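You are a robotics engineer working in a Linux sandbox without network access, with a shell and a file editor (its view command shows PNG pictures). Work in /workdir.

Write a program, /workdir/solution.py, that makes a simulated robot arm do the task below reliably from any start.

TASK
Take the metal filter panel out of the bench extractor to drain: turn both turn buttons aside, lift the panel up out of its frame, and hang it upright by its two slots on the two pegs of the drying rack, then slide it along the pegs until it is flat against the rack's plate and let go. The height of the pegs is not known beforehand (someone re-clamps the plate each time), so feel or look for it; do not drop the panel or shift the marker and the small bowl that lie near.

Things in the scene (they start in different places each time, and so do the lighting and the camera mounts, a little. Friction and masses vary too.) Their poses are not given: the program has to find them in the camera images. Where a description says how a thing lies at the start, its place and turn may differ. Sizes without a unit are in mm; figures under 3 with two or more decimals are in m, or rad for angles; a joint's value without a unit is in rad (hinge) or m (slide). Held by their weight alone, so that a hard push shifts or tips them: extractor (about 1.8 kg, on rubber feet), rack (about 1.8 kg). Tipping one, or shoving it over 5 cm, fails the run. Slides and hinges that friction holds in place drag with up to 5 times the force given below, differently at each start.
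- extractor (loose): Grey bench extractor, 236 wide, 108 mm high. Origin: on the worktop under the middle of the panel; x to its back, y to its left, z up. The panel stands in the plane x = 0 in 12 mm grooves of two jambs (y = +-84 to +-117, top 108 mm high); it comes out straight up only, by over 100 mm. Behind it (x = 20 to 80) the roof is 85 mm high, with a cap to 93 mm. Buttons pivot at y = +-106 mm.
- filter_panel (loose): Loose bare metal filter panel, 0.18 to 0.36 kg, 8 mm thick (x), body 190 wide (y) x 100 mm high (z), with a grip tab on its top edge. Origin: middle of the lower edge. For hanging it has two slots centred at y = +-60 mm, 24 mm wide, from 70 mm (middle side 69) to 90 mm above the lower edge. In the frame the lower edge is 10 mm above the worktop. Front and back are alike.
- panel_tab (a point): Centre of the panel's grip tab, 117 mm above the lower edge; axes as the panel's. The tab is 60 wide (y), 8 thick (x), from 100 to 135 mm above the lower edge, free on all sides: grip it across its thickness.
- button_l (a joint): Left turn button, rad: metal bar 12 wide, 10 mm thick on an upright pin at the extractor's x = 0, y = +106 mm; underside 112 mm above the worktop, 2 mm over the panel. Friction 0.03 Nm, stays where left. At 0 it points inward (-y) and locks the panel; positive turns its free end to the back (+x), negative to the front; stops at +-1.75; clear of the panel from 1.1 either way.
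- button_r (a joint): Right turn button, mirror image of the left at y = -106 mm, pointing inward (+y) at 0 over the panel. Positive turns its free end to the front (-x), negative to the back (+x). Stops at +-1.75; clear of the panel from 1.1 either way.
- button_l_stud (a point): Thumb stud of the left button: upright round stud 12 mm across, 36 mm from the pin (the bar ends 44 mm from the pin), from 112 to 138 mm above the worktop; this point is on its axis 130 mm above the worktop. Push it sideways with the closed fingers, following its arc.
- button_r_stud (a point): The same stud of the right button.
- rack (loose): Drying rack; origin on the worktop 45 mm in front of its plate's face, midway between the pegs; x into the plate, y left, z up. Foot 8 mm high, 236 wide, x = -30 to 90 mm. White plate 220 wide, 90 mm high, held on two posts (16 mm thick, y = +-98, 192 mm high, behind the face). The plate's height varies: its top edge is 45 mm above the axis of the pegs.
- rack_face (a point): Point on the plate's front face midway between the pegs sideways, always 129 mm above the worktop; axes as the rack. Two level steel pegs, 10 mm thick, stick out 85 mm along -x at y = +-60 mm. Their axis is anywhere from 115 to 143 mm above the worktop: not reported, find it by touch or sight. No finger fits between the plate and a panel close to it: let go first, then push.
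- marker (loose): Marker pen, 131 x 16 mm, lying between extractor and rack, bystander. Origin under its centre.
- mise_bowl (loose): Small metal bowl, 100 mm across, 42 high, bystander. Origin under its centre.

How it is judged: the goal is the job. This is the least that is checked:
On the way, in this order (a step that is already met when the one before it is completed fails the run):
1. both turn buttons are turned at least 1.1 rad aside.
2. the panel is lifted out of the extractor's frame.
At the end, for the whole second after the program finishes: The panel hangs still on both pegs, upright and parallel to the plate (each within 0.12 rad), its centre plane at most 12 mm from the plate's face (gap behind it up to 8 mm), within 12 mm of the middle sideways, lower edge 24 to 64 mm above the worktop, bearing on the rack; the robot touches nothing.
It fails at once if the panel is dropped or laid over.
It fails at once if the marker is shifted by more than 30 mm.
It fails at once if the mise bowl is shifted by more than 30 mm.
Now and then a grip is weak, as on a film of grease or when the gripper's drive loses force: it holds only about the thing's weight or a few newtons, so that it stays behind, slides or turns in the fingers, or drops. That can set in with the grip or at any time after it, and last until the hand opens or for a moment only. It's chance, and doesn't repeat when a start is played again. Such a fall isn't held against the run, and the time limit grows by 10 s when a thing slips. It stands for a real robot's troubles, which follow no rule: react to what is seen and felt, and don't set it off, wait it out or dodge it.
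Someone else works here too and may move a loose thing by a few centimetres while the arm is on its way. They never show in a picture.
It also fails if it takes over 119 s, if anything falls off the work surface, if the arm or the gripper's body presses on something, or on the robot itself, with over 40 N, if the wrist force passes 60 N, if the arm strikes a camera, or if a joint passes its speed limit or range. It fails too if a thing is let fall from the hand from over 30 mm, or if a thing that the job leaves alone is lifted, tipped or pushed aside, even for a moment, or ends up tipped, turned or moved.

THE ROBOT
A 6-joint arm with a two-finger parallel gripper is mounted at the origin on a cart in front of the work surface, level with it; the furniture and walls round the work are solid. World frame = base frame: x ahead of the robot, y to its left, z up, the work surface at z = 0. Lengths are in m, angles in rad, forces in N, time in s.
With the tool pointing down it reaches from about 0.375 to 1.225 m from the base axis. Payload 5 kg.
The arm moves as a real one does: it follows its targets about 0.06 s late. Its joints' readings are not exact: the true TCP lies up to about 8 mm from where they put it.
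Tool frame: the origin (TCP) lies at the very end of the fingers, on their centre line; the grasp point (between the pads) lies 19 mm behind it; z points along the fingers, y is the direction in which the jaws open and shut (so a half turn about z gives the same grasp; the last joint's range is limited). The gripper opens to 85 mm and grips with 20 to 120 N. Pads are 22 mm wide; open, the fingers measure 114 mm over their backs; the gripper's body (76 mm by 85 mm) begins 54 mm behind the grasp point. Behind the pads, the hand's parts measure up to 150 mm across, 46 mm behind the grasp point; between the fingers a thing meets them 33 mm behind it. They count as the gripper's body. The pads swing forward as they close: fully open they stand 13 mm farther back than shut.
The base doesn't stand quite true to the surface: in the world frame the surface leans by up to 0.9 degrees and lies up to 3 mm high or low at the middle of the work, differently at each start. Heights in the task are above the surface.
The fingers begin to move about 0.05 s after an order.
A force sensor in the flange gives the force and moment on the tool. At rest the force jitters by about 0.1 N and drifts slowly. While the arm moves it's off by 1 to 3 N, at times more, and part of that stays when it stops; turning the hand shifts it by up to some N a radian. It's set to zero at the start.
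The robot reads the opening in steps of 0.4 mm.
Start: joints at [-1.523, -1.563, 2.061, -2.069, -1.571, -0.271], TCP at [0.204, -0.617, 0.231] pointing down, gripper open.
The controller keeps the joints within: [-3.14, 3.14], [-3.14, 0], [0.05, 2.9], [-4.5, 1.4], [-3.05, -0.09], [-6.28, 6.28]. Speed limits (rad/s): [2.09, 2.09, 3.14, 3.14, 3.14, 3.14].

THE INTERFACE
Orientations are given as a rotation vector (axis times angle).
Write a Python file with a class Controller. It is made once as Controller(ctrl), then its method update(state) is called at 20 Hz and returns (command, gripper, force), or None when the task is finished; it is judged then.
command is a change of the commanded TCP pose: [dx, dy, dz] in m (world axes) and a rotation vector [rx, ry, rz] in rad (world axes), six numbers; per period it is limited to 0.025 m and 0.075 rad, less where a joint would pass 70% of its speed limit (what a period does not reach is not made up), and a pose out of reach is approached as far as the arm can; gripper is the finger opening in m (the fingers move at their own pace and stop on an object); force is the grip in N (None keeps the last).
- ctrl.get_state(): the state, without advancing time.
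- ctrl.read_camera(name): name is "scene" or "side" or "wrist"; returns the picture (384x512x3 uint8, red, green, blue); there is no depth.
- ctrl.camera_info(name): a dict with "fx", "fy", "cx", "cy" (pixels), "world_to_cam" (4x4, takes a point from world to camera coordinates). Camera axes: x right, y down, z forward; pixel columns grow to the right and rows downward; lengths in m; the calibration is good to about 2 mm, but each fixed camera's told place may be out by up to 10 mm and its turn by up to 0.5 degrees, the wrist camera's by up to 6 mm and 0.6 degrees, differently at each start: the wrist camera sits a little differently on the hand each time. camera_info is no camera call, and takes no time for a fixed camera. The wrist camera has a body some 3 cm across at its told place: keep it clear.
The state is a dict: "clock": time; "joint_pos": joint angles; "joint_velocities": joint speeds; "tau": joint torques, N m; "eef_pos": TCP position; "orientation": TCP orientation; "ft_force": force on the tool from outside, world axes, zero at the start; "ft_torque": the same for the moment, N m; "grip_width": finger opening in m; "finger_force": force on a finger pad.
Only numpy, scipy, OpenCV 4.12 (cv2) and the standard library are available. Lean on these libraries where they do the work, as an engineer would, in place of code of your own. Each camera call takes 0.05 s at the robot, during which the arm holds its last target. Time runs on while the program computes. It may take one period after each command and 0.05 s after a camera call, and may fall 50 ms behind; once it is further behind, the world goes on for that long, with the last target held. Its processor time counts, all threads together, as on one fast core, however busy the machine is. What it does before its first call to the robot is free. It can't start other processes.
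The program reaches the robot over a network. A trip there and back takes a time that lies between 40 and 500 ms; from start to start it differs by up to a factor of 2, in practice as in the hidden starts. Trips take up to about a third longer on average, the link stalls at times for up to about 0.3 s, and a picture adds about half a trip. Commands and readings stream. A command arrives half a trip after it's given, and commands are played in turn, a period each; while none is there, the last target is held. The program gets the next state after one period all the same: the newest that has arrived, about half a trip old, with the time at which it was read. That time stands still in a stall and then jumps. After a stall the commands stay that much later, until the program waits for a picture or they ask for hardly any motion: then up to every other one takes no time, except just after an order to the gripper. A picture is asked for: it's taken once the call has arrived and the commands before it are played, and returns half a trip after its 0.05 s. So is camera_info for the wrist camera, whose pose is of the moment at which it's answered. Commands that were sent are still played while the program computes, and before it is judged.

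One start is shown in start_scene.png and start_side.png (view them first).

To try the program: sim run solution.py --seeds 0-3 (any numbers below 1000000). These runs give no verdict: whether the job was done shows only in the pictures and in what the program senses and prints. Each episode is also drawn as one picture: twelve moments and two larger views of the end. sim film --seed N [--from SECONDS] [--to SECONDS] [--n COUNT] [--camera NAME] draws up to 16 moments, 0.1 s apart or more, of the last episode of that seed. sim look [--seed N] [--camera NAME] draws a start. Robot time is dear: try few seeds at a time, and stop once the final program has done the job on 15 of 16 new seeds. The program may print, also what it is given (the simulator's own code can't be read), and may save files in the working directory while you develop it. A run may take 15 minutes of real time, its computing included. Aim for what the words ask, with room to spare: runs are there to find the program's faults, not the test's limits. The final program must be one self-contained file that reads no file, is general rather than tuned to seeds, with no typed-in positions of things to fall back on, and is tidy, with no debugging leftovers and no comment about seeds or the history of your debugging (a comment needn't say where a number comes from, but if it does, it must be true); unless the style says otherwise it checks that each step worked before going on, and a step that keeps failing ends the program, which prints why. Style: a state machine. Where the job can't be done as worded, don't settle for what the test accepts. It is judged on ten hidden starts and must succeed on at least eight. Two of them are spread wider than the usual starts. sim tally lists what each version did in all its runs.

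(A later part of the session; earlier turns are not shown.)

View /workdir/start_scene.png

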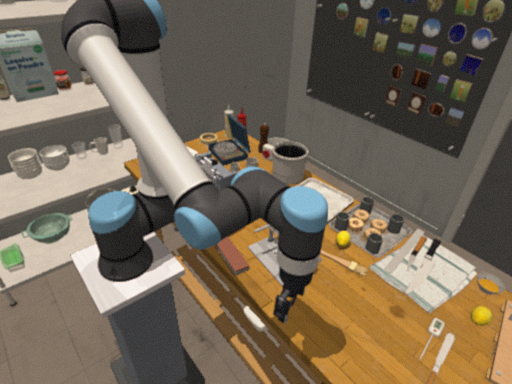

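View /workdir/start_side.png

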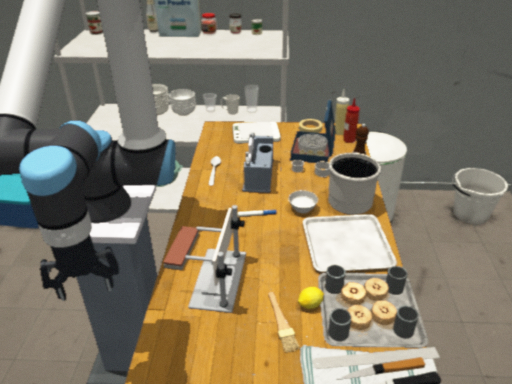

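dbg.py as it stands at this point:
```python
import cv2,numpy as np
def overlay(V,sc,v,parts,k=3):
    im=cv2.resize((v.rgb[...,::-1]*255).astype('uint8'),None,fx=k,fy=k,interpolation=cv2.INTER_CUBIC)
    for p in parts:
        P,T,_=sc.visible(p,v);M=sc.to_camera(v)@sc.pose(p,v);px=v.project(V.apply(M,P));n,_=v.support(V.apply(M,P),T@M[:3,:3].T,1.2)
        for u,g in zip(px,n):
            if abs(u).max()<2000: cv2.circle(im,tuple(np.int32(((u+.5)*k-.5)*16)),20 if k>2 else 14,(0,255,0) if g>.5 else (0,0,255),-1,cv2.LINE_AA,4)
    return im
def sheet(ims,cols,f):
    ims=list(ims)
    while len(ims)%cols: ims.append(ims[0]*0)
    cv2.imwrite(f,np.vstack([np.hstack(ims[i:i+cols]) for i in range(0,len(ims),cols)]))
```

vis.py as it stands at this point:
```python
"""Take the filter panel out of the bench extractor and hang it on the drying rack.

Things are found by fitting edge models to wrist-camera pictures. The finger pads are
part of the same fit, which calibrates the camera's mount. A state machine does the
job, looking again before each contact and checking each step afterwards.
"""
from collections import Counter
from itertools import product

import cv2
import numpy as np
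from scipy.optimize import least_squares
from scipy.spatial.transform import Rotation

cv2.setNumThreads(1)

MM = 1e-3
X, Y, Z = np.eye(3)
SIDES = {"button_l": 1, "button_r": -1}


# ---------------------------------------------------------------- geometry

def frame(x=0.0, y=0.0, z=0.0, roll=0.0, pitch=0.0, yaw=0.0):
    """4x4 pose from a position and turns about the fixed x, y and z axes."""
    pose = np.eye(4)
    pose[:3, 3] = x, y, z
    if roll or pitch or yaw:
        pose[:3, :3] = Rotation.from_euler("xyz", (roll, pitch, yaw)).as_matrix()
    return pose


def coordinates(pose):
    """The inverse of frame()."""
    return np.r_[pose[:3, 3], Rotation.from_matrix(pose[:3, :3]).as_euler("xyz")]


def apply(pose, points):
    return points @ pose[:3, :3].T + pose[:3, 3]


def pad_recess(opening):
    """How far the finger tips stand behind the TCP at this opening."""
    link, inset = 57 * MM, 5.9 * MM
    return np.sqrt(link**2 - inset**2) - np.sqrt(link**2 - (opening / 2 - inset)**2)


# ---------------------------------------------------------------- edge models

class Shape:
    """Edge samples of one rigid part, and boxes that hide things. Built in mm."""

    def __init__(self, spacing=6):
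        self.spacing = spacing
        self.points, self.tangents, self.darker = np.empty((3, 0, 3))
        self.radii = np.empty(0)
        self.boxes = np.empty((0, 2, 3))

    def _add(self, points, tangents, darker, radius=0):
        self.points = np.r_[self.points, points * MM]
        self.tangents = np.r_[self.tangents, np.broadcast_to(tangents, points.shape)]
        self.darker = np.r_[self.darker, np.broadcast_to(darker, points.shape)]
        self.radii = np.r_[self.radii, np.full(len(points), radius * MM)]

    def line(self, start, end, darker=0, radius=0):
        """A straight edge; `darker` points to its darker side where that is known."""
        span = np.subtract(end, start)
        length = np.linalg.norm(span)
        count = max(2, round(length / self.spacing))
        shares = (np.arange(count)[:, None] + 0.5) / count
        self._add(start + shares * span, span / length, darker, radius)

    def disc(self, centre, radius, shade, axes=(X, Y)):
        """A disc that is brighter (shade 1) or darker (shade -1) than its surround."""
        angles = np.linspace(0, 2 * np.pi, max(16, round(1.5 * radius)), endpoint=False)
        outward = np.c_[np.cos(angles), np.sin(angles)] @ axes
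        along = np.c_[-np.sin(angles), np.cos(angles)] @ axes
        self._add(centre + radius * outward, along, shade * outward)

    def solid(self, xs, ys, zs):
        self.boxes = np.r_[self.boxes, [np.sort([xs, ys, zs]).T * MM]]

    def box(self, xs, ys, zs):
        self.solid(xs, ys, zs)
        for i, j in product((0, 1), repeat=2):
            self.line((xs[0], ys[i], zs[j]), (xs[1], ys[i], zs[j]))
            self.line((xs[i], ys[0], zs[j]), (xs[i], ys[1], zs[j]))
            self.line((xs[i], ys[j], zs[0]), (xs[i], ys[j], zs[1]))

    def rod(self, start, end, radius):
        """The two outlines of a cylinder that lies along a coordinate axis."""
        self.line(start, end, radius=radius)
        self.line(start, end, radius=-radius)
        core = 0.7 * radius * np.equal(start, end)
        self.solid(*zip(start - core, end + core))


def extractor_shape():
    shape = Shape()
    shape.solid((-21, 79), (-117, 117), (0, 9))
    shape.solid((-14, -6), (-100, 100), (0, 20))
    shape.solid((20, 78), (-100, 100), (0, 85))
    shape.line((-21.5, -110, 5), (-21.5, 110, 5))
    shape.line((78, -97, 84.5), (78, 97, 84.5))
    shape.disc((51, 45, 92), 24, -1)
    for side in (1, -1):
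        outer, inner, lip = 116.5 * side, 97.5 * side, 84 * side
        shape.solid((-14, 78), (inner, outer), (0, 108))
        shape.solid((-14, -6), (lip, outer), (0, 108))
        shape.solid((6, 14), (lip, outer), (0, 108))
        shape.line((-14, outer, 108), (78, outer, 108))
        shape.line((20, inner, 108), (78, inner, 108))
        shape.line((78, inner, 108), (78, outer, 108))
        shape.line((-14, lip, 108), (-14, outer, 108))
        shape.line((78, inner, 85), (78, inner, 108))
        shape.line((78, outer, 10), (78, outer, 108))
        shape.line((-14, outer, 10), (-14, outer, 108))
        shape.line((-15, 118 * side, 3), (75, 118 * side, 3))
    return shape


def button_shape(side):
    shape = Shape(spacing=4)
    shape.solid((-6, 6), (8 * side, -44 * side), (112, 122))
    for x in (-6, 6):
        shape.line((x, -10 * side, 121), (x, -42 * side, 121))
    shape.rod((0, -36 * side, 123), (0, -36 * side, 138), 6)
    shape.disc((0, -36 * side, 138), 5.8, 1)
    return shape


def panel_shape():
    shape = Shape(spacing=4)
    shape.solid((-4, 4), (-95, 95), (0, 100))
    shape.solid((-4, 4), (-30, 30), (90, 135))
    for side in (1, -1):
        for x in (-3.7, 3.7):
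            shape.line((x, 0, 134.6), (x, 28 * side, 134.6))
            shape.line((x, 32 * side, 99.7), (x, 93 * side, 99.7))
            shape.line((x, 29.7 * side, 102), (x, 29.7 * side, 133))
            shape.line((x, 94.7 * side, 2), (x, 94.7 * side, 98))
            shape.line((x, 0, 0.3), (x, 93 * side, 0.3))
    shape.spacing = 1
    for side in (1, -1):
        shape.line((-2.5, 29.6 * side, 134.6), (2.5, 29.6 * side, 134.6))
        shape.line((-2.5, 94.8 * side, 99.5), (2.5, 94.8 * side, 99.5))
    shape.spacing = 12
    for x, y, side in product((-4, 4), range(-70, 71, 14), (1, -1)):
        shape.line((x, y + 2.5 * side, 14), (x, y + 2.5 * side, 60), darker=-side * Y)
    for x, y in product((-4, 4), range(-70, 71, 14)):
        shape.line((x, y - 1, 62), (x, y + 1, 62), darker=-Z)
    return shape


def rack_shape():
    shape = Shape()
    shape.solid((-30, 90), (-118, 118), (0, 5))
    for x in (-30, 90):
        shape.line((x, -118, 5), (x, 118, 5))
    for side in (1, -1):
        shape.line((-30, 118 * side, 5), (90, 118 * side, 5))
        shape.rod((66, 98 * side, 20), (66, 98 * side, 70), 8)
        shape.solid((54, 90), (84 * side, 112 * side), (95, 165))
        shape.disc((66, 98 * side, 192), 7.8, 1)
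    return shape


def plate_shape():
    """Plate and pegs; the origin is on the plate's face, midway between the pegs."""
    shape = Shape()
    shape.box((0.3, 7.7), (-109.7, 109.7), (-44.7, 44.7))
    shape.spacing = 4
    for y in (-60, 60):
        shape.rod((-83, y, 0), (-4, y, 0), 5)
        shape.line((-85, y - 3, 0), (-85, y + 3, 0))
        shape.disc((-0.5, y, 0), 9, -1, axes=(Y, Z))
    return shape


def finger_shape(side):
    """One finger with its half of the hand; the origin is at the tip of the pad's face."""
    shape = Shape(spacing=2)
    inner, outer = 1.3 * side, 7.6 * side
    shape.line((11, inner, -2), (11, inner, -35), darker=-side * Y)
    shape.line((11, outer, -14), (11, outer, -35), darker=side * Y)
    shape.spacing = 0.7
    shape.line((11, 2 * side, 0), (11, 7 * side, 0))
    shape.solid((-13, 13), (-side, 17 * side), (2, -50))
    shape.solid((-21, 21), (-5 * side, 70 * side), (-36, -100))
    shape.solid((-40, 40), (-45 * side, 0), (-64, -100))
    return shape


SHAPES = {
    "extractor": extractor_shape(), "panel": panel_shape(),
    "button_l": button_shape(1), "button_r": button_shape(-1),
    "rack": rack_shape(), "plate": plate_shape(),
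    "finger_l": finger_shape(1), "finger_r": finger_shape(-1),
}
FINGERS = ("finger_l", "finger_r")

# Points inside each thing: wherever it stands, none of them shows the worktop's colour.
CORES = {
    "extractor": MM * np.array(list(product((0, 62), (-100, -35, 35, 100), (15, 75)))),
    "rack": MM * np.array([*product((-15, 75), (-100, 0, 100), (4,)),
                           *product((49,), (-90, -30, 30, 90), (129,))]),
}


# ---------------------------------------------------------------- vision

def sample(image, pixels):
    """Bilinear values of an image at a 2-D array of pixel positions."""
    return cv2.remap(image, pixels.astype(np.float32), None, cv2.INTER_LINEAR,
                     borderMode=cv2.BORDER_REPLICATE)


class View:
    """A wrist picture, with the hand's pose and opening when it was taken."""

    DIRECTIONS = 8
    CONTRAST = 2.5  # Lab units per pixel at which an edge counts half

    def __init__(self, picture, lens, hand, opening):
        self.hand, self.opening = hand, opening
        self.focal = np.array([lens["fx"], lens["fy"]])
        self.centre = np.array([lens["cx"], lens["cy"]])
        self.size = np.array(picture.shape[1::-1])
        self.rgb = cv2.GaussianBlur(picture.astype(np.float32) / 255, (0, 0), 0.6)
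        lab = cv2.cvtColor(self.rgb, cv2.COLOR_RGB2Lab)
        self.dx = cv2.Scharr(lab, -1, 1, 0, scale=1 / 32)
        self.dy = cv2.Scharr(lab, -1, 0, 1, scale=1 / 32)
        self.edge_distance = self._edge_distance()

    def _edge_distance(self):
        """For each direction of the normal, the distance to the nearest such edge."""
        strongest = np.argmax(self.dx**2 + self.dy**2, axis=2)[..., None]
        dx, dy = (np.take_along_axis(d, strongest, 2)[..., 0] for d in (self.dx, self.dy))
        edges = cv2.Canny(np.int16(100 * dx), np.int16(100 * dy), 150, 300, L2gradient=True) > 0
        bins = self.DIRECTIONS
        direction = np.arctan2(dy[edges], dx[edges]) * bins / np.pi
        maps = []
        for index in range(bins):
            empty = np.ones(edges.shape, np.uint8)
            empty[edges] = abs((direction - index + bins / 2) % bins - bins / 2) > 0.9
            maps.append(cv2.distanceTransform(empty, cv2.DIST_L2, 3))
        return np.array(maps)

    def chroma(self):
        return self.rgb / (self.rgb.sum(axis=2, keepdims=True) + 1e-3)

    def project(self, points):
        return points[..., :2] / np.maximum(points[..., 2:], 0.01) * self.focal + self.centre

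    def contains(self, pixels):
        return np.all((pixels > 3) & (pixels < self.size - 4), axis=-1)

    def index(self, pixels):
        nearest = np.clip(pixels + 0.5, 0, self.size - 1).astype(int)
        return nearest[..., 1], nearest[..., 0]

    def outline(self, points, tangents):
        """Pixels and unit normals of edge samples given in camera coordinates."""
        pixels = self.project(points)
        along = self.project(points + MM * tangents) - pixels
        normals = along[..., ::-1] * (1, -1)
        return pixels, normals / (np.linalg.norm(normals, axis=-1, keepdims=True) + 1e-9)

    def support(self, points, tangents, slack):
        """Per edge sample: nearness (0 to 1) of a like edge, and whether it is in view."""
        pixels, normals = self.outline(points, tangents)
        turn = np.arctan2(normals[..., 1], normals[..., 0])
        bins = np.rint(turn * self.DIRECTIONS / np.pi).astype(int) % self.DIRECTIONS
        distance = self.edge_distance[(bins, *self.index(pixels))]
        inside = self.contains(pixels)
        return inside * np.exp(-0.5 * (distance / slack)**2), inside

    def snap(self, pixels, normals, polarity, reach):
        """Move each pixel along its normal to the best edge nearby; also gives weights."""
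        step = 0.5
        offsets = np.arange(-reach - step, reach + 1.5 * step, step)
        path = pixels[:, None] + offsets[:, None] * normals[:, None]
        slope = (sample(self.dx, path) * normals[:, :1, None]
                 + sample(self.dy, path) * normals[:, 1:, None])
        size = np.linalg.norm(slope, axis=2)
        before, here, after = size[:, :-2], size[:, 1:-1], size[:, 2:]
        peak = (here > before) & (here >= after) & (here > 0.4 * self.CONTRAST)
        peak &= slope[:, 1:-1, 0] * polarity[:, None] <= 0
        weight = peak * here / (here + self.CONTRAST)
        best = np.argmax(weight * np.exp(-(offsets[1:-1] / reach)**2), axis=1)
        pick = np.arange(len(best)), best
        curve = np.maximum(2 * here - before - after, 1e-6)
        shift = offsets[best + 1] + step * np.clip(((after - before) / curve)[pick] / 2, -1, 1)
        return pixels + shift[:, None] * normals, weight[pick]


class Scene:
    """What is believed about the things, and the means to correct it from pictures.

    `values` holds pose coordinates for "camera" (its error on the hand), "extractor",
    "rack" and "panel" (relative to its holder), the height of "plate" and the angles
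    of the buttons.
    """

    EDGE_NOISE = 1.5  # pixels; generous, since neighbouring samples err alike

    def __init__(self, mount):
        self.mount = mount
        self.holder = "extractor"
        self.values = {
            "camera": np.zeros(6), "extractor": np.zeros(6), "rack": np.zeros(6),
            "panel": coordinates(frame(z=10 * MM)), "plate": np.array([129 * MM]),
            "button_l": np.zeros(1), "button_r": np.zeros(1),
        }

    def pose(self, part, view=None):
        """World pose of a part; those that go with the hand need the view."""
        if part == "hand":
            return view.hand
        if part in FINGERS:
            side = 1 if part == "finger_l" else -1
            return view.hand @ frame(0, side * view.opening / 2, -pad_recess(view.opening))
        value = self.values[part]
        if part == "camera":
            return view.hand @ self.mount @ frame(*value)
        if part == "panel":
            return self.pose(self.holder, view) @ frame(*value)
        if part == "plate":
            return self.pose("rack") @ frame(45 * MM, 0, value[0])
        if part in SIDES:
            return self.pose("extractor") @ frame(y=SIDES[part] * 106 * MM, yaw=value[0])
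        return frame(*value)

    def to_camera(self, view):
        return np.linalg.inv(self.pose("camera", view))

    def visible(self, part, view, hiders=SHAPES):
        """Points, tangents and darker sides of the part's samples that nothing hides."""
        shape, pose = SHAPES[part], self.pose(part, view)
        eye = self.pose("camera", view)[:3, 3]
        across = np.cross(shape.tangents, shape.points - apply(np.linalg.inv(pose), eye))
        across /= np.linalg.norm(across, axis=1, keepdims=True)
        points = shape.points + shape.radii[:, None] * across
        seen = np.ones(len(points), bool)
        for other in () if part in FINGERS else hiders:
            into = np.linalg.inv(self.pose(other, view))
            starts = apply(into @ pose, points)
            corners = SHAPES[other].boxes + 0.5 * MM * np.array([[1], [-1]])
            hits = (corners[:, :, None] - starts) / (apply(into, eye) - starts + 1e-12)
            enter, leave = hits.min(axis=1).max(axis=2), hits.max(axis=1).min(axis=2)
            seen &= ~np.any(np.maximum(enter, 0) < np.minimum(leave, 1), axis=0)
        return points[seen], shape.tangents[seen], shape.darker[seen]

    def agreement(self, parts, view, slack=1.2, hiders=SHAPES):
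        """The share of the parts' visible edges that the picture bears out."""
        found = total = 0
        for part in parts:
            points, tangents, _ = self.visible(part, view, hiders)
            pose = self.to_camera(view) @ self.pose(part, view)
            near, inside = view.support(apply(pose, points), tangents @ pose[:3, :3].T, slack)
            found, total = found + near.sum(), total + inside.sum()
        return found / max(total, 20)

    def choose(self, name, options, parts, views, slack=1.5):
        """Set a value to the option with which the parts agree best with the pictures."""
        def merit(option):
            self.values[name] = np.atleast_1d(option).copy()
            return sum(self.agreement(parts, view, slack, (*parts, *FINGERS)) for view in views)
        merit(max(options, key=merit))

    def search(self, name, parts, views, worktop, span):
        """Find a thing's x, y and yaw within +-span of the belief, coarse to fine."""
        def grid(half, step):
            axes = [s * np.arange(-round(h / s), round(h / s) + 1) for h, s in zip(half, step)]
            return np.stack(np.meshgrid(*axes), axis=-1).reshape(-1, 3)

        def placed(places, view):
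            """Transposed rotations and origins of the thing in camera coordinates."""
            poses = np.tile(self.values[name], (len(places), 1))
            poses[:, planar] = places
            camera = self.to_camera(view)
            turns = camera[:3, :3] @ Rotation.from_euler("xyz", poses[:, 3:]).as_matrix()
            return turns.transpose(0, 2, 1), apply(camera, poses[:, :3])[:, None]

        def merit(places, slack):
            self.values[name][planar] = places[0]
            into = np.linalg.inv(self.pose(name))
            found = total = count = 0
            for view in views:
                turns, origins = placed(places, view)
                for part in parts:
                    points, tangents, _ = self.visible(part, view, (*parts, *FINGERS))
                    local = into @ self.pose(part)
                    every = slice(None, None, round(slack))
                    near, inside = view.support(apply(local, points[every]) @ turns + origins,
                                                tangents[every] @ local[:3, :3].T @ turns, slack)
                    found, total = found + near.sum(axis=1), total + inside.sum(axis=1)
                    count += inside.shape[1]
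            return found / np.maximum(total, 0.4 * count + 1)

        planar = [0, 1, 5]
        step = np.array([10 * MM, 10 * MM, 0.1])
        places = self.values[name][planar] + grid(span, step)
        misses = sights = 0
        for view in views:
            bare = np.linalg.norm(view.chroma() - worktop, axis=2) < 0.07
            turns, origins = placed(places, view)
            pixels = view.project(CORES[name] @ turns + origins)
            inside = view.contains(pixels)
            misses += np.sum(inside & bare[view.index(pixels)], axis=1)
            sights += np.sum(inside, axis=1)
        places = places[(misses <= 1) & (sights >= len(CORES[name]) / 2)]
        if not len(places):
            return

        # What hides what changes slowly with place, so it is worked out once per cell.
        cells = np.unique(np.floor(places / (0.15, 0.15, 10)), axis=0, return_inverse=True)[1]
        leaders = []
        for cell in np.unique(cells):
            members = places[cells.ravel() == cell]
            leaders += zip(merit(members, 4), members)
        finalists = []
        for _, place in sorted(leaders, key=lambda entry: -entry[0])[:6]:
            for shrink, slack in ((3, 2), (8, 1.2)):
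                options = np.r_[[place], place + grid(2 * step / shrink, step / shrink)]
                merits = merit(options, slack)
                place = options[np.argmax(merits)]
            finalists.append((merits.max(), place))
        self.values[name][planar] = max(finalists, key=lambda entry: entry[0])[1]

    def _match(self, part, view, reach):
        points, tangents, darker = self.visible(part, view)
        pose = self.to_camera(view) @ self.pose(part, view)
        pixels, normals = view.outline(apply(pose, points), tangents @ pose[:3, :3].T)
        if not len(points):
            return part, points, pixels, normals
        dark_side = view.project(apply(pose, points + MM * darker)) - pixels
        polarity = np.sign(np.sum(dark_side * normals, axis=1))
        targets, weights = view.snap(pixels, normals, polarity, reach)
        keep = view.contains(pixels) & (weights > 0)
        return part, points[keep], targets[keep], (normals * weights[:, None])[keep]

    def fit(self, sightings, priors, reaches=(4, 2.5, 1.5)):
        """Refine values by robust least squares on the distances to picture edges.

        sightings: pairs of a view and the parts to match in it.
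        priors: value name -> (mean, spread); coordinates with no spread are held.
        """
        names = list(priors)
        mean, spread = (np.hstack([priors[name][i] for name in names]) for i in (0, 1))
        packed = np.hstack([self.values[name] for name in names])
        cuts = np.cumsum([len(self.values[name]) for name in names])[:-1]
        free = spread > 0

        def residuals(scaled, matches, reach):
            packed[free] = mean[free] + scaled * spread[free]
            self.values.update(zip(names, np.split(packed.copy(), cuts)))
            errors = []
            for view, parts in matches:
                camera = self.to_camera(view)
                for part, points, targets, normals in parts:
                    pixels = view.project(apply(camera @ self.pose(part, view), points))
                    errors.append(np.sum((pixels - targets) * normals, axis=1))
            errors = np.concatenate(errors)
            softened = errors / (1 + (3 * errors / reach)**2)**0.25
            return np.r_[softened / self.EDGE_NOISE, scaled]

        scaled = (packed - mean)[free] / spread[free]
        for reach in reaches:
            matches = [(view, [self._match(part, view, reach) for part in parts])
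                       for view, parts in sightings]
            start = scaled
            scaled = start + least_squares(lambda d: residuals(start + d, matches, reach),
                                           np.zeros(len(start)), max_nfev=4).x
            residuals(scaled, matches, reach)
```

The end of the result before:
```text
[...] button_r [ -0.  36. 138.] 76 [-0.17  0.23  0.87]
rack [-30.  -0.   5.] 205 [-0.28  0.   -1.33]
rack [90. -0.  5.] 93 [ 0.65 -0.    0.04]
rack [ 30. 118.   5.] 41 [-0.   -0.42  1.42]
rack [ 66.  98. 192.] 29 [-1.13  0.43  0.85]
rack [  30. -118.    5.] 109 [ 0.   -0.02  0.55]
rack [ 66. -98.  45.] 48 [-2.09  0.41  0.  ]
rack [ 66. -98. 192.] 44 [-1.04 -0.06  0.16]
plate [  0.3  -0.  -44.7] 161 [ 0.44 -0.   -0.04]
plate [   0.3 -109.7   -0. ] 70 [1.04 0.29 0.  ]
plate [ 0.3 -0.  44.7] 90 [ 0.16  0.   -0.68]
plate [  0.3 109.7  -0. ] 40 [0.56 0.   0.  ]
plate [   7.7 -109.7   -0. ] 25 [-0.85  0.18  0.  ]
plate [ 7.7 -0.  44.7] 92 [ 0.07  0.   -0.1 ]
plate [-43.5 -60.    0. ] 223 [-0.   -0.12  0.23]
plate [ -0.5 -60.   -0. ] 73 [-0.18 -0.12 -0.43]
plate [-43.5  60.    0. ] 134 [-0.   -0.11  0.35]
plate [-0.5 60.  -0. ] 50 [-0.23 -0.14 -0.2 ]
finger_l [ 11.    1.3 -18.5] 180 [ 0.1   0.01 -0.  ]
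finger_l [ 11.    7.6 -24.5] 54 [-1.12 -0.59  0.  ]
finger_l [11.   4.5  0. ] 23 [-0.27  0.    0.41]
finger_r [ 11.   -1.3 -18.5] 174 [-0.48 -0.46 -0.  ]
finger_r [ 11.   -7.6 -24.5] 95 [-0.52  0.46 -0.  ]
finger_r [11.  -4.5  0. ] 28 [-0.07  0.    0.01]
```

```bash
cd /workdir; python3 - <<'E'
s=open('vis.py').read()
def rep(a,b):
    global s
    assert a in s,a
    s=s.replace(a,b)
rep("84.5","83.5");rep("(51, 45, 92)","(51, 45, 90.5)");rep("(66, 98","(65, 98");rep("(0.3, 7.7)","(0.6, 7.6)")
rep("1.3 * side, 7.6 * side","1.4 * side, 7.3 * side")
rep("(x, y - 1, 62), (x, y + 1, 62)","(x, y - 1, 64), (x, y + 1, 64)")
rep("    shape.spacing = 0.7\n    shape.line((11, 2 * side, 0), (11, 7 * side, 0))","    shape.spacing = 0.7\n    shape.line((10.8, 2 * side, 0), (10.8, 7 * side, 0))")
rep('''FINGERS = ("finger_l", "finger_r")
''','''FINGERS = ("finger_l", "finger_r")

# The hand's pose on the panel, and the panel's proper place on each of its holders.
GRIP = frame(z=95 * MM, roll=np.pi, yaw=np.pi / 2)
SEATS = {"extractor": frame(z=10 * MM), "hand": np.linalg.inv(GRIP),
         "plate": frame(-4 * MM, 0, -85 * MM)}
TAB_HEIGHT = 117 * MM
''')
rep('''    `values` holds pose coordinates for "camera" (its error on the hand), "extractor",
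    "rack" and "panel" (relative to its holder), the height of "plate" and the angles
    of the buttons.''','''    `values` holds pose coordinates for "camera" (its error on the hand), "extractor",
    "rack" and "panel" (its tab's offset from the seat on its holder), the errors of the
    "lens" (scale and centre), the height of "plate" and the angles of the buttons.''')
rep('''"panel": coordinates(frame(z=10 * MM)), "plate"''','''"panel": np.zeros(6), "lens": np.zeros(3), "plate"''')
rep('''            return self.pose(self.holder, view) @ frame(*value)''','''            seat = self.pose(self.holder, view) @ SEATS[self.holder]
            return seat @ frame(z=TAB_HEIGHT) @ frame(*value) @ frame(z=-TAB_HEIGHT)''')
rep('''        return np.linalg.inv(self.pose("camera", view))
''','''        """World to camera coordinates, with the lens errors folded in."""
        scale, right, down = self.values["lens"]
        lens = np.diag([1 + scale, 1 + scale, 1, 1])
        lens[:2, 2] = right, down
        return lens @ np.linalg.inv(self.pose("camera", view))

    def parts(self, thing):
        """The parts that move together with the extractor or the rack."""
        own = ("rack", "plate") if thing == "rack" else ("extractor",)
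        return own + ("panel",) * (self.holder in own)

    def seat_panel(self, holder, x=0.0):
        self.holder = holder
        self.values["panel"] = np.array([x, 0, 0, 0, 0, 0])
''')
s+='''
    def around(self, **spreads):
        """Priors for fit() that are centred on the present belief."""
        return {name: (self.values[name].copy(), spread) for name, spread in spreads.items()}

    def track(self, thing, view, worktop):
        """Find a measured thing again, even if it was moved; returns the agreement."""
        parts = self.parts(thing)
        results = []
        for handicap in (0, 0.05):
            if handicap:
                self.search(thing, parts, [view], worktop, NEARBY)
            self.fit([(view, parts)], self.around(**{thing: SPREAD_SHIFTED}))
            agreement = self.agreement(parts, view)
            results.append((agreement - handicap, agreement, self.values[thing].copy()))
        _, agreement, self.values[thing] = max(results, key=lambda entry: entry[0])
        return agreement
'''
rep('''# ---------------------------------------------------------------- vision
''','''# ---------------------------------------------------------------- vision

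# How far x, y, z, roll, pitch and yaw may be from the belief before a fit.
SPREAD_CAMERA = (0.004, 0.004, 0.004, 0.006, 0.006, 0.006)
SPREAD_UNMEASURED = (0.02, 0.02, 0.006, 0.012, 0.012, 0.1)
SPREAD_SHIFTED = (0.01, 0.01, 0.0005, 0.002, 0.002, 0.05)
SPREAD_PANEL = {
    "extractor": (0.002, 0.002, 0, 0, 0.02, 0.01),
    "hand": (0.0005, 0.002, 0.002, 0.02, 0.005, 0.005),
    "plate": (0.01, 0.004, 0.001, 0.005, 0.05, 0.05),
}
SPREAD_LENS = (0.008, 0.008, 0.008)
NEARBY = (0.07, 0.07, 0.3)  # x, y, yaw: how far someone may have moved a thing

''')
open('vis.py','w').write(s)
E
cat > ctl.py <<'E'


# ---------------------------------------------------------------- motion

PERIOD = 0.05
TRAVEL_SPEED = 0.35
TURN_SPEED = 1.3
ACCELERATION = 0.8
TURN_ACCELERATION = 3.5
WIDE_OPEN = 85 * MM
GRIP_FORCE = 100


def pointing(x=0.0, y=0.0, z=0.0, turn=0.0, lean=0.0):
    """Hand pose with the fingers down and the camera looking along +x, then leant
    forward and turned about the vertical."""
    return frame(x, y, z, np.pi, lean, turn - np.pi)


class Arm:
    """Streams smooth motions; each is a generator of one command per period."""

    def __init__(self, state):
        self.state = state
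        self.target = self.measured()
        self.opening = WIDE_OPEN

    def measured(self):
        pose = frame(*self.state["eef_pos"])
        pose[:3, :3] = Rotation.from_rotvec(self.state["orientation"]).as_matrix()
        return pose

    def step(self, pose):
        turn = Rotation.from_matrix(pose[:3, :3] @ self.target[:3, :3].T).as_rotvec()
        command = np.r_[pose[:3, 3] - self.target[:3, 3], turn]
        self.target = pose
        return command, self.opening, GRIP_FORCE

    def hold(self, seconds):
        for _ in range(round(seconds / PERIOD)):
            yield self.step(self.target)

    def settle(self):
        """Wait until the arm has arrived; if it stops short, go on from where it is."""
        for waited in range(60):
            yield self.step(self.target)
            if np.abs(self.state["joint_velocities"]).max() < 0.01:
                error = coordinates(np.linalg.inv(self.target) @ self.measured())
                if np.linalg.norm(error[:3]) < 0.5 * MM and np.linalg.norm(error[3:]) < 0.003:
                    return
                if waited > 20:
                    break
        self.target = self.measured()

    def follow(self, path, length, angle, speed, stop=None):
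        """Run along path(0..1) with ramps; False if stop() cut it short."""
        duration = max(length / speed, angle / TURN_SPEED, np.sqrt(length / ACCELERATION),
                       np.sqrt(angle / TURN_ACCELERATION), PERIOD)
        ramp = max(length / ACCELERATION, angle / TURN_ACCELERATION) / duration
        pace = np.convolve(np.ones(int(np.ceil(duration / PERIOD))),
                           np.ones(max(3, round(ramp / PERIOD))))
        for share in np.cumsum(pace) / pace.sum():
            if stop and stop():
                return False
            yield self.step(path(share))
        return True

    def move(self, pose, speed=TRAVEL_SPEED, stop=None):
        """Straight move. The yaw stays within one turn, so the wrist never winds up."""
        start, end = ends = np.array([coordinates(self.target), coordinates(pose)])
        ends[:, [3, 5]] %= 2 * np.pi
        span = end - start
        return (yield from self.follow(lambda share: frame(*(start + share * span)),
                                       np.linalg.norm(span[:3]), np.linalg.norm(span[3:]),
                                       speed, stop))

    def shift(self, offset, speed=TRAVEL_SPEED, stop=None):
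        return (yield from self.move(frame(*offset) @ self.target, speed, stop))

    def rise_to(self, height, speed=TRAVEL_SPEED):
        if self.target[2, 3] < height:
            yield from self.shift((height - self.target[2, 3]) * Z, speed)

    def grip(self, opening):
        """Order an opening and wait until the fingers have stopped."""
        self.opening = opening
        widths = []
        for _ in range(50):
            yield self.step(self.target)
            widths.append(self.state["grip_width"])
            there = abs(widths[-1] - opening) < 1.5 * MM or len(widths) > 20
            squeezing = opening == 0 and self.state["finger_force"] > 10
            if (there or squeezing) and len(widths) > 3 and np.ptp(widths[-4:]) < 0.5 * MM:
                return

    def feeler(self, direction, limit):
        """A test for the force along a direction having grown by `limit` from now."""
        start = np.array(self.state["ft_force"])
        return lambda: (self.state["ft_force"] - start) @ direction > limit


# ---------------------------------------------------------------- the job

WORK_CENTRE = (0.58, 0.0)  # the worktop ahead of the robot that is searched ...
WORK_SPAN = (0.24, 0.52, 0.8)  # ... and its half-extent in x, y and yaw
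CLEAR_HEIGHT = 0.225  # above the rack's posts
SEEN = 0.5  # agreement from which a thing counts as found
BUTTON_GOAL, BUTTON_CLEAR = 1.5, 1.3
STUD_ARM, STUD_RADIUS = 36 * MM, 6 * MM
PAD_HALF_WIDTH = 11 * MM
SLOT_HEIGHT = 80 * MM  # middle of the slots above the panel's lower edge
BEFORE_PEGS, ON_PEGS = -105 * MM, -45 * MM  # the panel's plane, from the plate's face
PUSH_OPENING = 40 * MM
MAX_TRIES = 4


class StepFailed(Exception):
    """A step did not work; `resume` is the state to go on from (default: the same)."""

    def __init__(self, reason, resume=None):
        super().__init__(reason)
        self.resume = resume


class Controller:
    """State machine. Each state is a generator of commands that returns the next state."""

    def __init__(self, ctrl):
        self.ctrl = ctrl
        self.lens = ctrl.camera_info("wrist")
        self.arm = Arm(ctrl.get_state())
        self.scene = Scene(np.linalg.inv(self.lens["world_to_cam"] @ self.arm.target))
        self.worktop = None
        self.sightings = {}
        self.failures = Counter()
        self.commands = self.run()

    def update(self, state):
        self.arm.state = state
        return next(self.commands, None)

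    def run(self):
        state = self.survey
        while state:
            try:
                state = yield from state()
            except StepFailed as failure:
                name = state.__name__
                self.failures[name] += 1
                self.report(f"{name}: {failure}")
                if self.failures[name] >= MAX_TRIES:
                    self.report(f"giving up: {name} failed {MAX_TRIES} times")
                    return
                state = failure.resume or state

    def report(self, text):
        print(f"[{self.arm.state['clock']:5.1f} s] {text}")

    # ---- looking

    def look(self):
        yield from self.arm.settle()
        picture = self.ctrl.read_camera("wrist")
        self.arm.state = self.ctrl.get_state()
        return View(picture, self.lens, self.arm.measured(), self.arm.state["grip_width"])

    def look_at(self, thing, turn, lean):
        """Take a picture of a whole thing from a safe height, clear of the fingers."""
        x, y, _, _, _, yaw = coordinates(self.scene.pose(thing) @ frame(25 * MM))
        focus = apply(self.scene.mount, np.array([0, -0.035, 0.29]))
        pose = pointing(x, y, 0.1, yaw + turn, lean) @ frame(*-focus)
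        yield from self.arm.rise_to(CLEAR_HEIGHT)
        self.arm.opening = WIDE_OPEN
        yield from self.arm.move(pose)
        yield from self.arm.grip(WIDE_OPEN)
        return (yield from self.look())

    def find(self, thing, view):
        agreement = self.scene.track(thing, view, self.worktop)
        if agreement < SEEN:
            raise StepFailed(f"cannot make out the {thing} (agreement {agreement:.2f})")

    def approach(self, thing, place):
        """Go to place(), which depends on where the thing is, until a look confirms it."""
        for _ in range(MAX_TRIES):
            yield from self.arm.move(place())
            view = yield from self.look()
            self.find(thing, view)
            if np.linalg.norm((place() - self.arm.target)[:3, 3]) < 6 * MM:
                return view
        raise StepFailed(f"the {thing} does not stay in one place")

    def measure(self, thing, angles):
        """Fit a thing's whole pose, and the camera's errors, to views from several sides."""
        scene, parts, views = self.scene, self.scene.parts(thing), []
        for turn, lean in angles:
            views.append((yield from self.look_at(thing, turn, lean)))
        scene.search(thing, parts, views, self.worktop, NEARBY)
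        if thing == "rack":
            scene.choose("plate", np.arange(109, 150, 2) * MM, ["plate"], views, slack=3)
        self.sightings[thing] = [(view, parts + FINGERS) for view in views]
        priors = scene.around(plate=0.015, **dict.fromkeys(self.sightings, SPREAD_UNMEASURED))
        priors.update(camera=(np.zeros(6), SPREAD_CAMERA), lens=(np.zeros(3), SPREAD_LENS),
                      panel=(np.zeros(6), SPREAD_PANEL["extractor"]))
        scene.fit(self.sightings[thing], priors, reaches=(8, 6, 4))
        scene.fit(sum(self.sightings.values(), []), priors)
        if min(scene.agreement(parts, view) for view in views) < SEEN:
            self.sightings.clear()
            raise StepFailed(f"the pictures of the {thing} disagree", self.survey)
        return views

    def measure_buttons(self, views):
        for button in SIDES:
            self.scene.choose(button, np.arange(-1.75, 1.76, 0.05), [button], views)
        self.scene.fit([(view, SIDES) for view in views],
                       self.scene.around(**dict.fromkeys(SIDES, 0.1)), reaches=(2,))

    def measure_panel(self, view, **ranges):
        """Find the panel on its holder, trying the given ranges of coordinates first."""
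        scene = self.scene
        if ranges:
            options = [coordinates(frame(**dict(zip(ranges, option))))
                       for option in product(*ranges.values())]
            scene.choose("panel", [scene.values["panel"], *options], ["panel"], [view], slack=2)
        scene.fit([(view, ["panel"])], scene.around(panel=SPREAD_PANEL[scene.holder]))
        return scene.agreement(["panel"], view) >= SEEN

    def holding(self):
        return 5 * MM < self.arm.state["grip_width"] < 12 * MM

    def measure_grip(self, view):
        """Update where the panel sits in the fingers; False if it is not there."""
        return self.holding() and self.measure_panel(
            view, z=np.arange(-36, 4, 3) * MM, roll=np.arange(-0.3, 0.31, 0.05))

    # ---- states

    def survey(self):
        scene = self.scene = Scene(self.scene.mount)
        views = []
        yield from self.arm.rise_to(0.3)
        for y in (-0.17, 0.17):
            yield from self.arm.move(pointing(0.5, y, 0.42, lean=0.1))
            views.append((yield from self.look()))
        self.worktop = np.median([view.chroma()[:200] for view in views], axis=(0, 1, 2))
        offsets = product(range(-8, 9, 2), range(-8, 9, 2), (-4, 0, 4), (0,), (0,), (0,))
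        scene.choose("camera", MM * np.array(list(offsets)), FINGERS, views, slack=2)
        scene.fit([(view, FINGERS) for view in views], {"camera": (np.zeros(6), SPREAD_CAMERA)})
        for thing in ("extractor", "rack"):
            parts = scene.parts(thing)
            scene.values[thing][:2] = WORK_CENTRE
            scene.search(thing, parts, views, self.worktop, WORK_SPAN)
            if max(scene.agreement(parts, view, 2.5, parts + FINGERS) for view in views) < SEEN:
                raise StepFailed(f"cannot find the {thing}")
        return self.inspect_rack

    def inspect_rack(self):
        yield from self.measure("rack", [(0.5, 0.3), (-0.5, 0.3), (-np.pi / 2, 0)])
        self.report(f"the pegs are {self.scene.values['plate'][0] / MM:.1f} mm high")
        return self.inspect_extractor

    def inspect_extractor(self):
        views = yield from self.measure("extractor", [(-np.pi / 2, 0), (-0.5, 0.3), (0.5, 0.3)])
        self.measure_buttons(views)
        return self.turn_buttons

    def locked_buttons(self):
        return [button for button in SIDES if abs(self.scene.values[button][0]) < BUTTON_CLEAR]

    def turn_buttons(self):
        for button in self.locked_buttons():
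            yield from self.turn_button(button)
        view = yield from self.look_at("extractor", -1.0, 0.1)
        self.find("extractor", view)
        self.measure_buttons([view])
        if self.locked_buttons():
            raise StepFailed(f"not clear of the panel: {', '.join(self.locked_buttons())}")
        return self.grasp

    def turn_button(self, button):
        """Sweep the stud to the back with the side of the closed fingers."""
        arm, side = self.arm, SIDES[button]
        start = self.scene.values[button][0]
        sweep = side * BUTTON_GOAL - start
        gap, above = 8 * MM, 35 * MM

        def beside_stud(share, back=0.0, up=0.0):
            pin = frame(y=side * 106 * MM, yaw=start + share * sweep)
            return self.scene.pose("extractor") @ pin @ pointing(
                -STUD_RADIUS - PAD_HALF_WIDTH - back, -side * STUD_ARM, 127 * MM + up)

        arm.opening = 0
        yield from self.approach("extractor", lambda: beside_stud(0, gap, above))
        yield from arm.move(beside_stud(0, gap, above / 2), 0.1)
        if (yield from arm.move(beside_stud(0, gap), 0.03, arm.feeler(Z, 8))):
            yield from arm.move(beside_stud(0), 0.03)
            yield from arm.follow(beside_stud, abs(sweep) * STUD_ARM, abs(sweep), 0.03)
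            yield from arm.shift(4 * MM * arm.target[:3, 0], 0.05)
        yield from arm.shift(above * Z)

    def grasp(self):
        arm, scene = self.arm, self.scene
        above = 50 * MM
        arm.opening = 30 * MM
        view = yield from self.approach(
            "extractor", lambda: scene.pose("panel") @ frame(z=above) @ GRIP)
        if not self.measure_panel(view):
            raise StepFailed("the panel is not in its frame")
        offset = scene.values["panel"]
        grip = scene.pose("extractor") @ SEATS["extractor"] @ frame(0, offset[1]) @ GRIP
        yield from arm.move(grip @ frame(z=-above))
        if (yield from arm.move(grip, 0.06, arm.feeler(Z, 8))):
            yield from arm.settle()
            yield from arm.grip(0)
            if self.holding():
                scene.seat_panel("hand")
                return self.lift
        yield from self.let_go(30 * MM)
        raise StepFailed("the fingers did not close on the tab")

    def let_go(self, opening):
        yield from self.arm.grip(opening)
        yield from self.arm.move(self.arm.target @ frame(z=-55 * MM), 0.12)

    def lift(self):
        arm, scene = self.arm, self.scene
        seated = arm.target
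        up = scene.pose("extractor")[:3, 2]
        caught = arm.feeler(-up, 12)
        free = yield from arm.shift(20 * MM * up, 0.04, caught)
        view = yield from self.look()
        if free and self.measure_grip(view) and abs(scene.values["panel"][2]) < 4 * MM:
            free = yield from arm.shift(110 * MM * up, 0.12, lambda: caught() or not self.holding())
            if free:
                return self.carry
        reason = "the panel caught in its frame" if caught() else "the panel slipped"
        if self.holding():
            yield from arm.move(seated, 0.02, arm.feeler(up, 8))
        yield from self.let_go(30 * MM)
        scene.seat_panel("extractor")
        raise StepFailed(reason, self.turn_buttons)

    def slots_at(self, x, z=0.0):
        """Hand pose that holds the slots on the pegs' axes, x from the plate and z above."""
        in_hand = (SEATS["hand"] @ frame(z=TAB_HEIGHT) @ frame(*self.scene.values["panel"])
                   @ frame(z=SLOT_HEIGHT - TAB_HEIGHT))
        return self.scene.pose("plate") @ frame(x, 0, z) @ np.linalg.inv(in_hand)

    def carry(self):
        arm = self.arm
        above = CLEAR_HEIGHT - 15 * MM + SLOT_HEIGHT - self.scene.values["plate"][0]
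        yield from arm.rise_to(self.slots_at(BEFORE_PEGS, above)[2, 3])
        yield from self.approach("rack", lambda: self.slots_at(BEFORE_PEGS - 15 * MM, above))
        return self.thread

    def thread(self):
        arm, scene = self.arm, self.scene
        view = yield from self.approach("rack", lambda: self.slots_at(BEFORE_PEGS))
        if not self.measure_grip(view):
            raise StepFailed("the panel is not in the fingers")
        nudge = (0, 4 * MM, -4 * MM, 8 * MM)[self.failures["thread"]]
        yield from arm.move(self.slots_at(BEFORE_PEGS + 8 * MM, nudge), 0.05)
        blocked = arm.feeler(-scene.pose("plate")[:3, 0], 4)
        if ((yield from arm.move(self.slots_at(-75 * MM, nudge), 0.02, blocked))
                and (yield from arm.move(self.slots_at(ON_PEGS, nudge), 0.05, blocked))):
            return self.hang
        yield from arm.move(self.slots_at(BEFORE_PEGS, nudge), 0.04)
        raise StepFailed("the pegs missed the slots")

    def hang(self):
        arm = self.arm
        yield from arm.settle()
        if (yield from arm.shift(-12 * MM * Z, 0.004, arm.feeler(Z, 1.5))):
            yield from arm.move(self.slots_at(BEFORE_PEGS), 0.04)
            raise StepFailed("the panel does not bear on the pegs", self.thread)
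        yield from arm.move(arm.measured())
        yield from self.let_go(22 * MM)
        self.scene.seat_panel("plate", ON_PEGS + 4 * MM)
        return self.push

    def look_at_hanging_panel(self):
        view = yield from self.look_at("rack", 0, 0.3)
        self.find("rack", view)
        if not self.measure_panel(view, x=np.arange(-78, 3, 3) * MM, y=np.arange(-6, 7, 3) * MM):
            raise StepFailed("the panel is not on the pegs")
        return view

    def push(self):
        """Slide the panel home with both finger tips, just below where it bears."""
        arm, scene = self.arm, self.scene

        def at_gap(gap):
            touch = pointing(-8 * MM - gap, 0, -2 * MM, lean=0.3)
            return scene.pose("plate") @ touch @ frame(PAD_HALF_WIDTH, 0, pad_recess(PUSH_OPENING))

        yield from self.look_at_hanging_panel()
        gap = -scene.values["panel"][0]
        arm.opening = PUSH_OPENING
        yield from self.approach("rack", lambda: frame(z=70 * MM) @ at_gap(gap + 20 * MM))
        yield from arm.move(at_gap(gap + 10 * MM), 0.1)
        yield from arm.settle()
        outward = -scene.pose("plate")[:3, 0]
        if (yield from arm.move(at_gap(5 * MM), 0.025, arm.feeler(outward, 7))):
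            yield from arm.move(at_gap(3 * MM), 0.003)
            yield from arm.move(at_gap(-3 * MM), 0.003, arm.feeler(outward, 2))
        yield from arm.shift(15 * MM * outward, 0.05)
        return self.verify

    def verify(self):
        yield from self.look_at_hanging_panel()
        x, y, _, *angles = self.scene.values["panel"]
        if -x > 4 * MM or np.abs(angles).max() > 0.06:
            raise StepFailed(f"the panel is not flat on the plate (gap {-x / MM:.0f} mm)", self.push)
        self.report(f"done: the panel hangs {-x / MM:.1f} mm from the plate, "
                    f"{y / MM:.1f} mm off the middle")
        return None
E
cat > rec.py <<'E'

# ---- development recorder
import pickle as _pk, copy as _cp, time as _tm, os as _os
np.set_printoptions(precision=1,suppress=True,linewidth=200)
_C=Controller
class Controller(_C):
    def __init__(s,ctrl):
        s.V=[];s.L=[];s.id='%d'%(_tm.time()*1000%1e9);s.name=None
        class P:
            def __getattr__(_,n): return getattr(ctrl,n)
            def read_camera(_,n):
                s.pic=ctrl.read_camera(n);return s.pic
        super().__init__(P());print('ID',s.id)
    def look(s):
        v=yield from super().look()
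        s.V.append(dict(im=s.pic,hand=v.hand,opening=v.opening,t=s.arm.state['clock'],name=s.name,before=_cp.deepcopy((s.scene.values,s.scene.holder))));return v
    def find(s,thing,view,*a):
        b=s.scene.values[thing].copy()
        try: super().find(thing,view,*a)
        finally: print('   v%d find'%(len(s.V)-1),thing,'%.2f'%s.scene.agreement(s.scene.parts(thing),view),(s.scene.values[thing]-b)*1000)
    def measure(s,thing,a):
        v=yield from super().measure(thing,a);x=s.scene.values
        print('  ',thing,x[thing]*1000,'cam',x['camera']*1000,x['lens']*1000,['%.2f'%s.scene.agreement(s.scene.parts(thing),w) for w in v]);return v
    def measure_buttons(s,v):
        super().measure_buttons(v);print('   buttons',['%.2f (%.2f)'%(s.scene.values[b][0],s.scene.agreement([b],v[0])) for b in SIDES])
    def measure_panel(s,v,**k):
        r=super().measure_panel(v,**k);print('   v%d panel'%(len(s.V)-1),s.scene.holder,s.scene.values['panel']*1000,'%.2f'%s.scene.agreement(['panel'],v));return r
    def save(s): _pk.dump(dict(V=s.V,L=s.L,lens=s.lens,mount=s.scene.mount,worktop=s.worktop),open('d/r%s.pk'%s.id,'wb'))
    def update(s,st):
        try: r=super().update(st)
        except Exception: s.save();raise
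        for v in s.V:
            if 'after' not in v: v['after']=_cp.deepcopy((s.scene.values,s.scene.holder))
        n=s.commands.gi_yieldfrom.__name__ if r is not None and s.commands.gi_yieldfrom else None
        s.L.append((st,s.arm.target.copy(),n))
        if n!=s.name: print('%.1f'%st['clock'],n);s.name=n;s.save()
        elif len(s.L)%40==0: s.save()
        return r
E
cat > build.sh <<'E'
cat vis.py ctl.py > solution.py; cat solution.py rec.py > dev.py
E
cat > ov.py <<'E'
import sys,pickle,solution as V
from dbg import *
def load(i):
    D=pickle.load(open('d/r%s.pk'%i,'rb'));return D
def get(D,k,w='after'):
    import copy
    d=D['V'][k];sc=V.Scene(D['mount']);sc.values,sc.holder=copy.deepcopy(d.get(w,d['before']));return sc,V.View(d['im'],D['lens'],d['hand'],d['opening'])
if __name__=='__main__':
    D=load(sys.argv[1]);ks=[int(a) for a in sys.argv[2:]]
    sheet([overlay(V,*get(D,k),V.SHAPES,k=2) for k in ks],2,'m.png')
E
cat > tr.py <<'E'
import sys,pickle,numpy as np
np.set_printoptions(precision=1,suppress=True,linewidth=200)
D=pickle.load(open('d/r%s.pk'%sys.argv[1],'rb'));a,b=map(float,sys.argv[2:4]);k=int(sys.argv[4]) if len(sys.argv)>4 else 2
for st,T,n in D['L'][::k]:
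    if a<=st['clock']<=b: print('%.2f'%st['clock'],n,st['eef_pos']*1000,(T[:3,3]-st['eef_pos'])*1000,'F',st['ft_force'],'M',st['ft_torque']*100,'%.1f %.0f'%(st['grip_width']*1000,st['finger_force']))
E
sh build.sh; sim run dev.py --seeds 1
```

```text
seed 1: ran (51.62 s, 10.13 s of it while the program computed)
  peaks (forces smoothed over 0.04 s; joint_speed as a share of its limit): {'wrist_N': 3.75, 'joint_speed': 0.59}
  printed:
    ID 214869789
    0.1 survey
    5.0 inspect_rack
    [ 12.2 s] inspect_rack: the pictures of the rack disagree
    11.9 survey
    17.4 inspect_rack
    [ 24.6 s] inspect_rack: the pictures of the rack disagree
    24.3 survey
    29.8 inspect_rack
    [ 37.0 s] inspect_rack: the pictures of the rack disagree
    36.7 survey
    42.3 inspect_rack
    [ 49.6 s] inspect_rack: the pictures of the rack disagree
    [ 49.6 s] giving up: inspect_rack failed 4 times
    49.3 None
seed 1 drawn, picture: /workdir/pics/film_4_1.png
1 run
```

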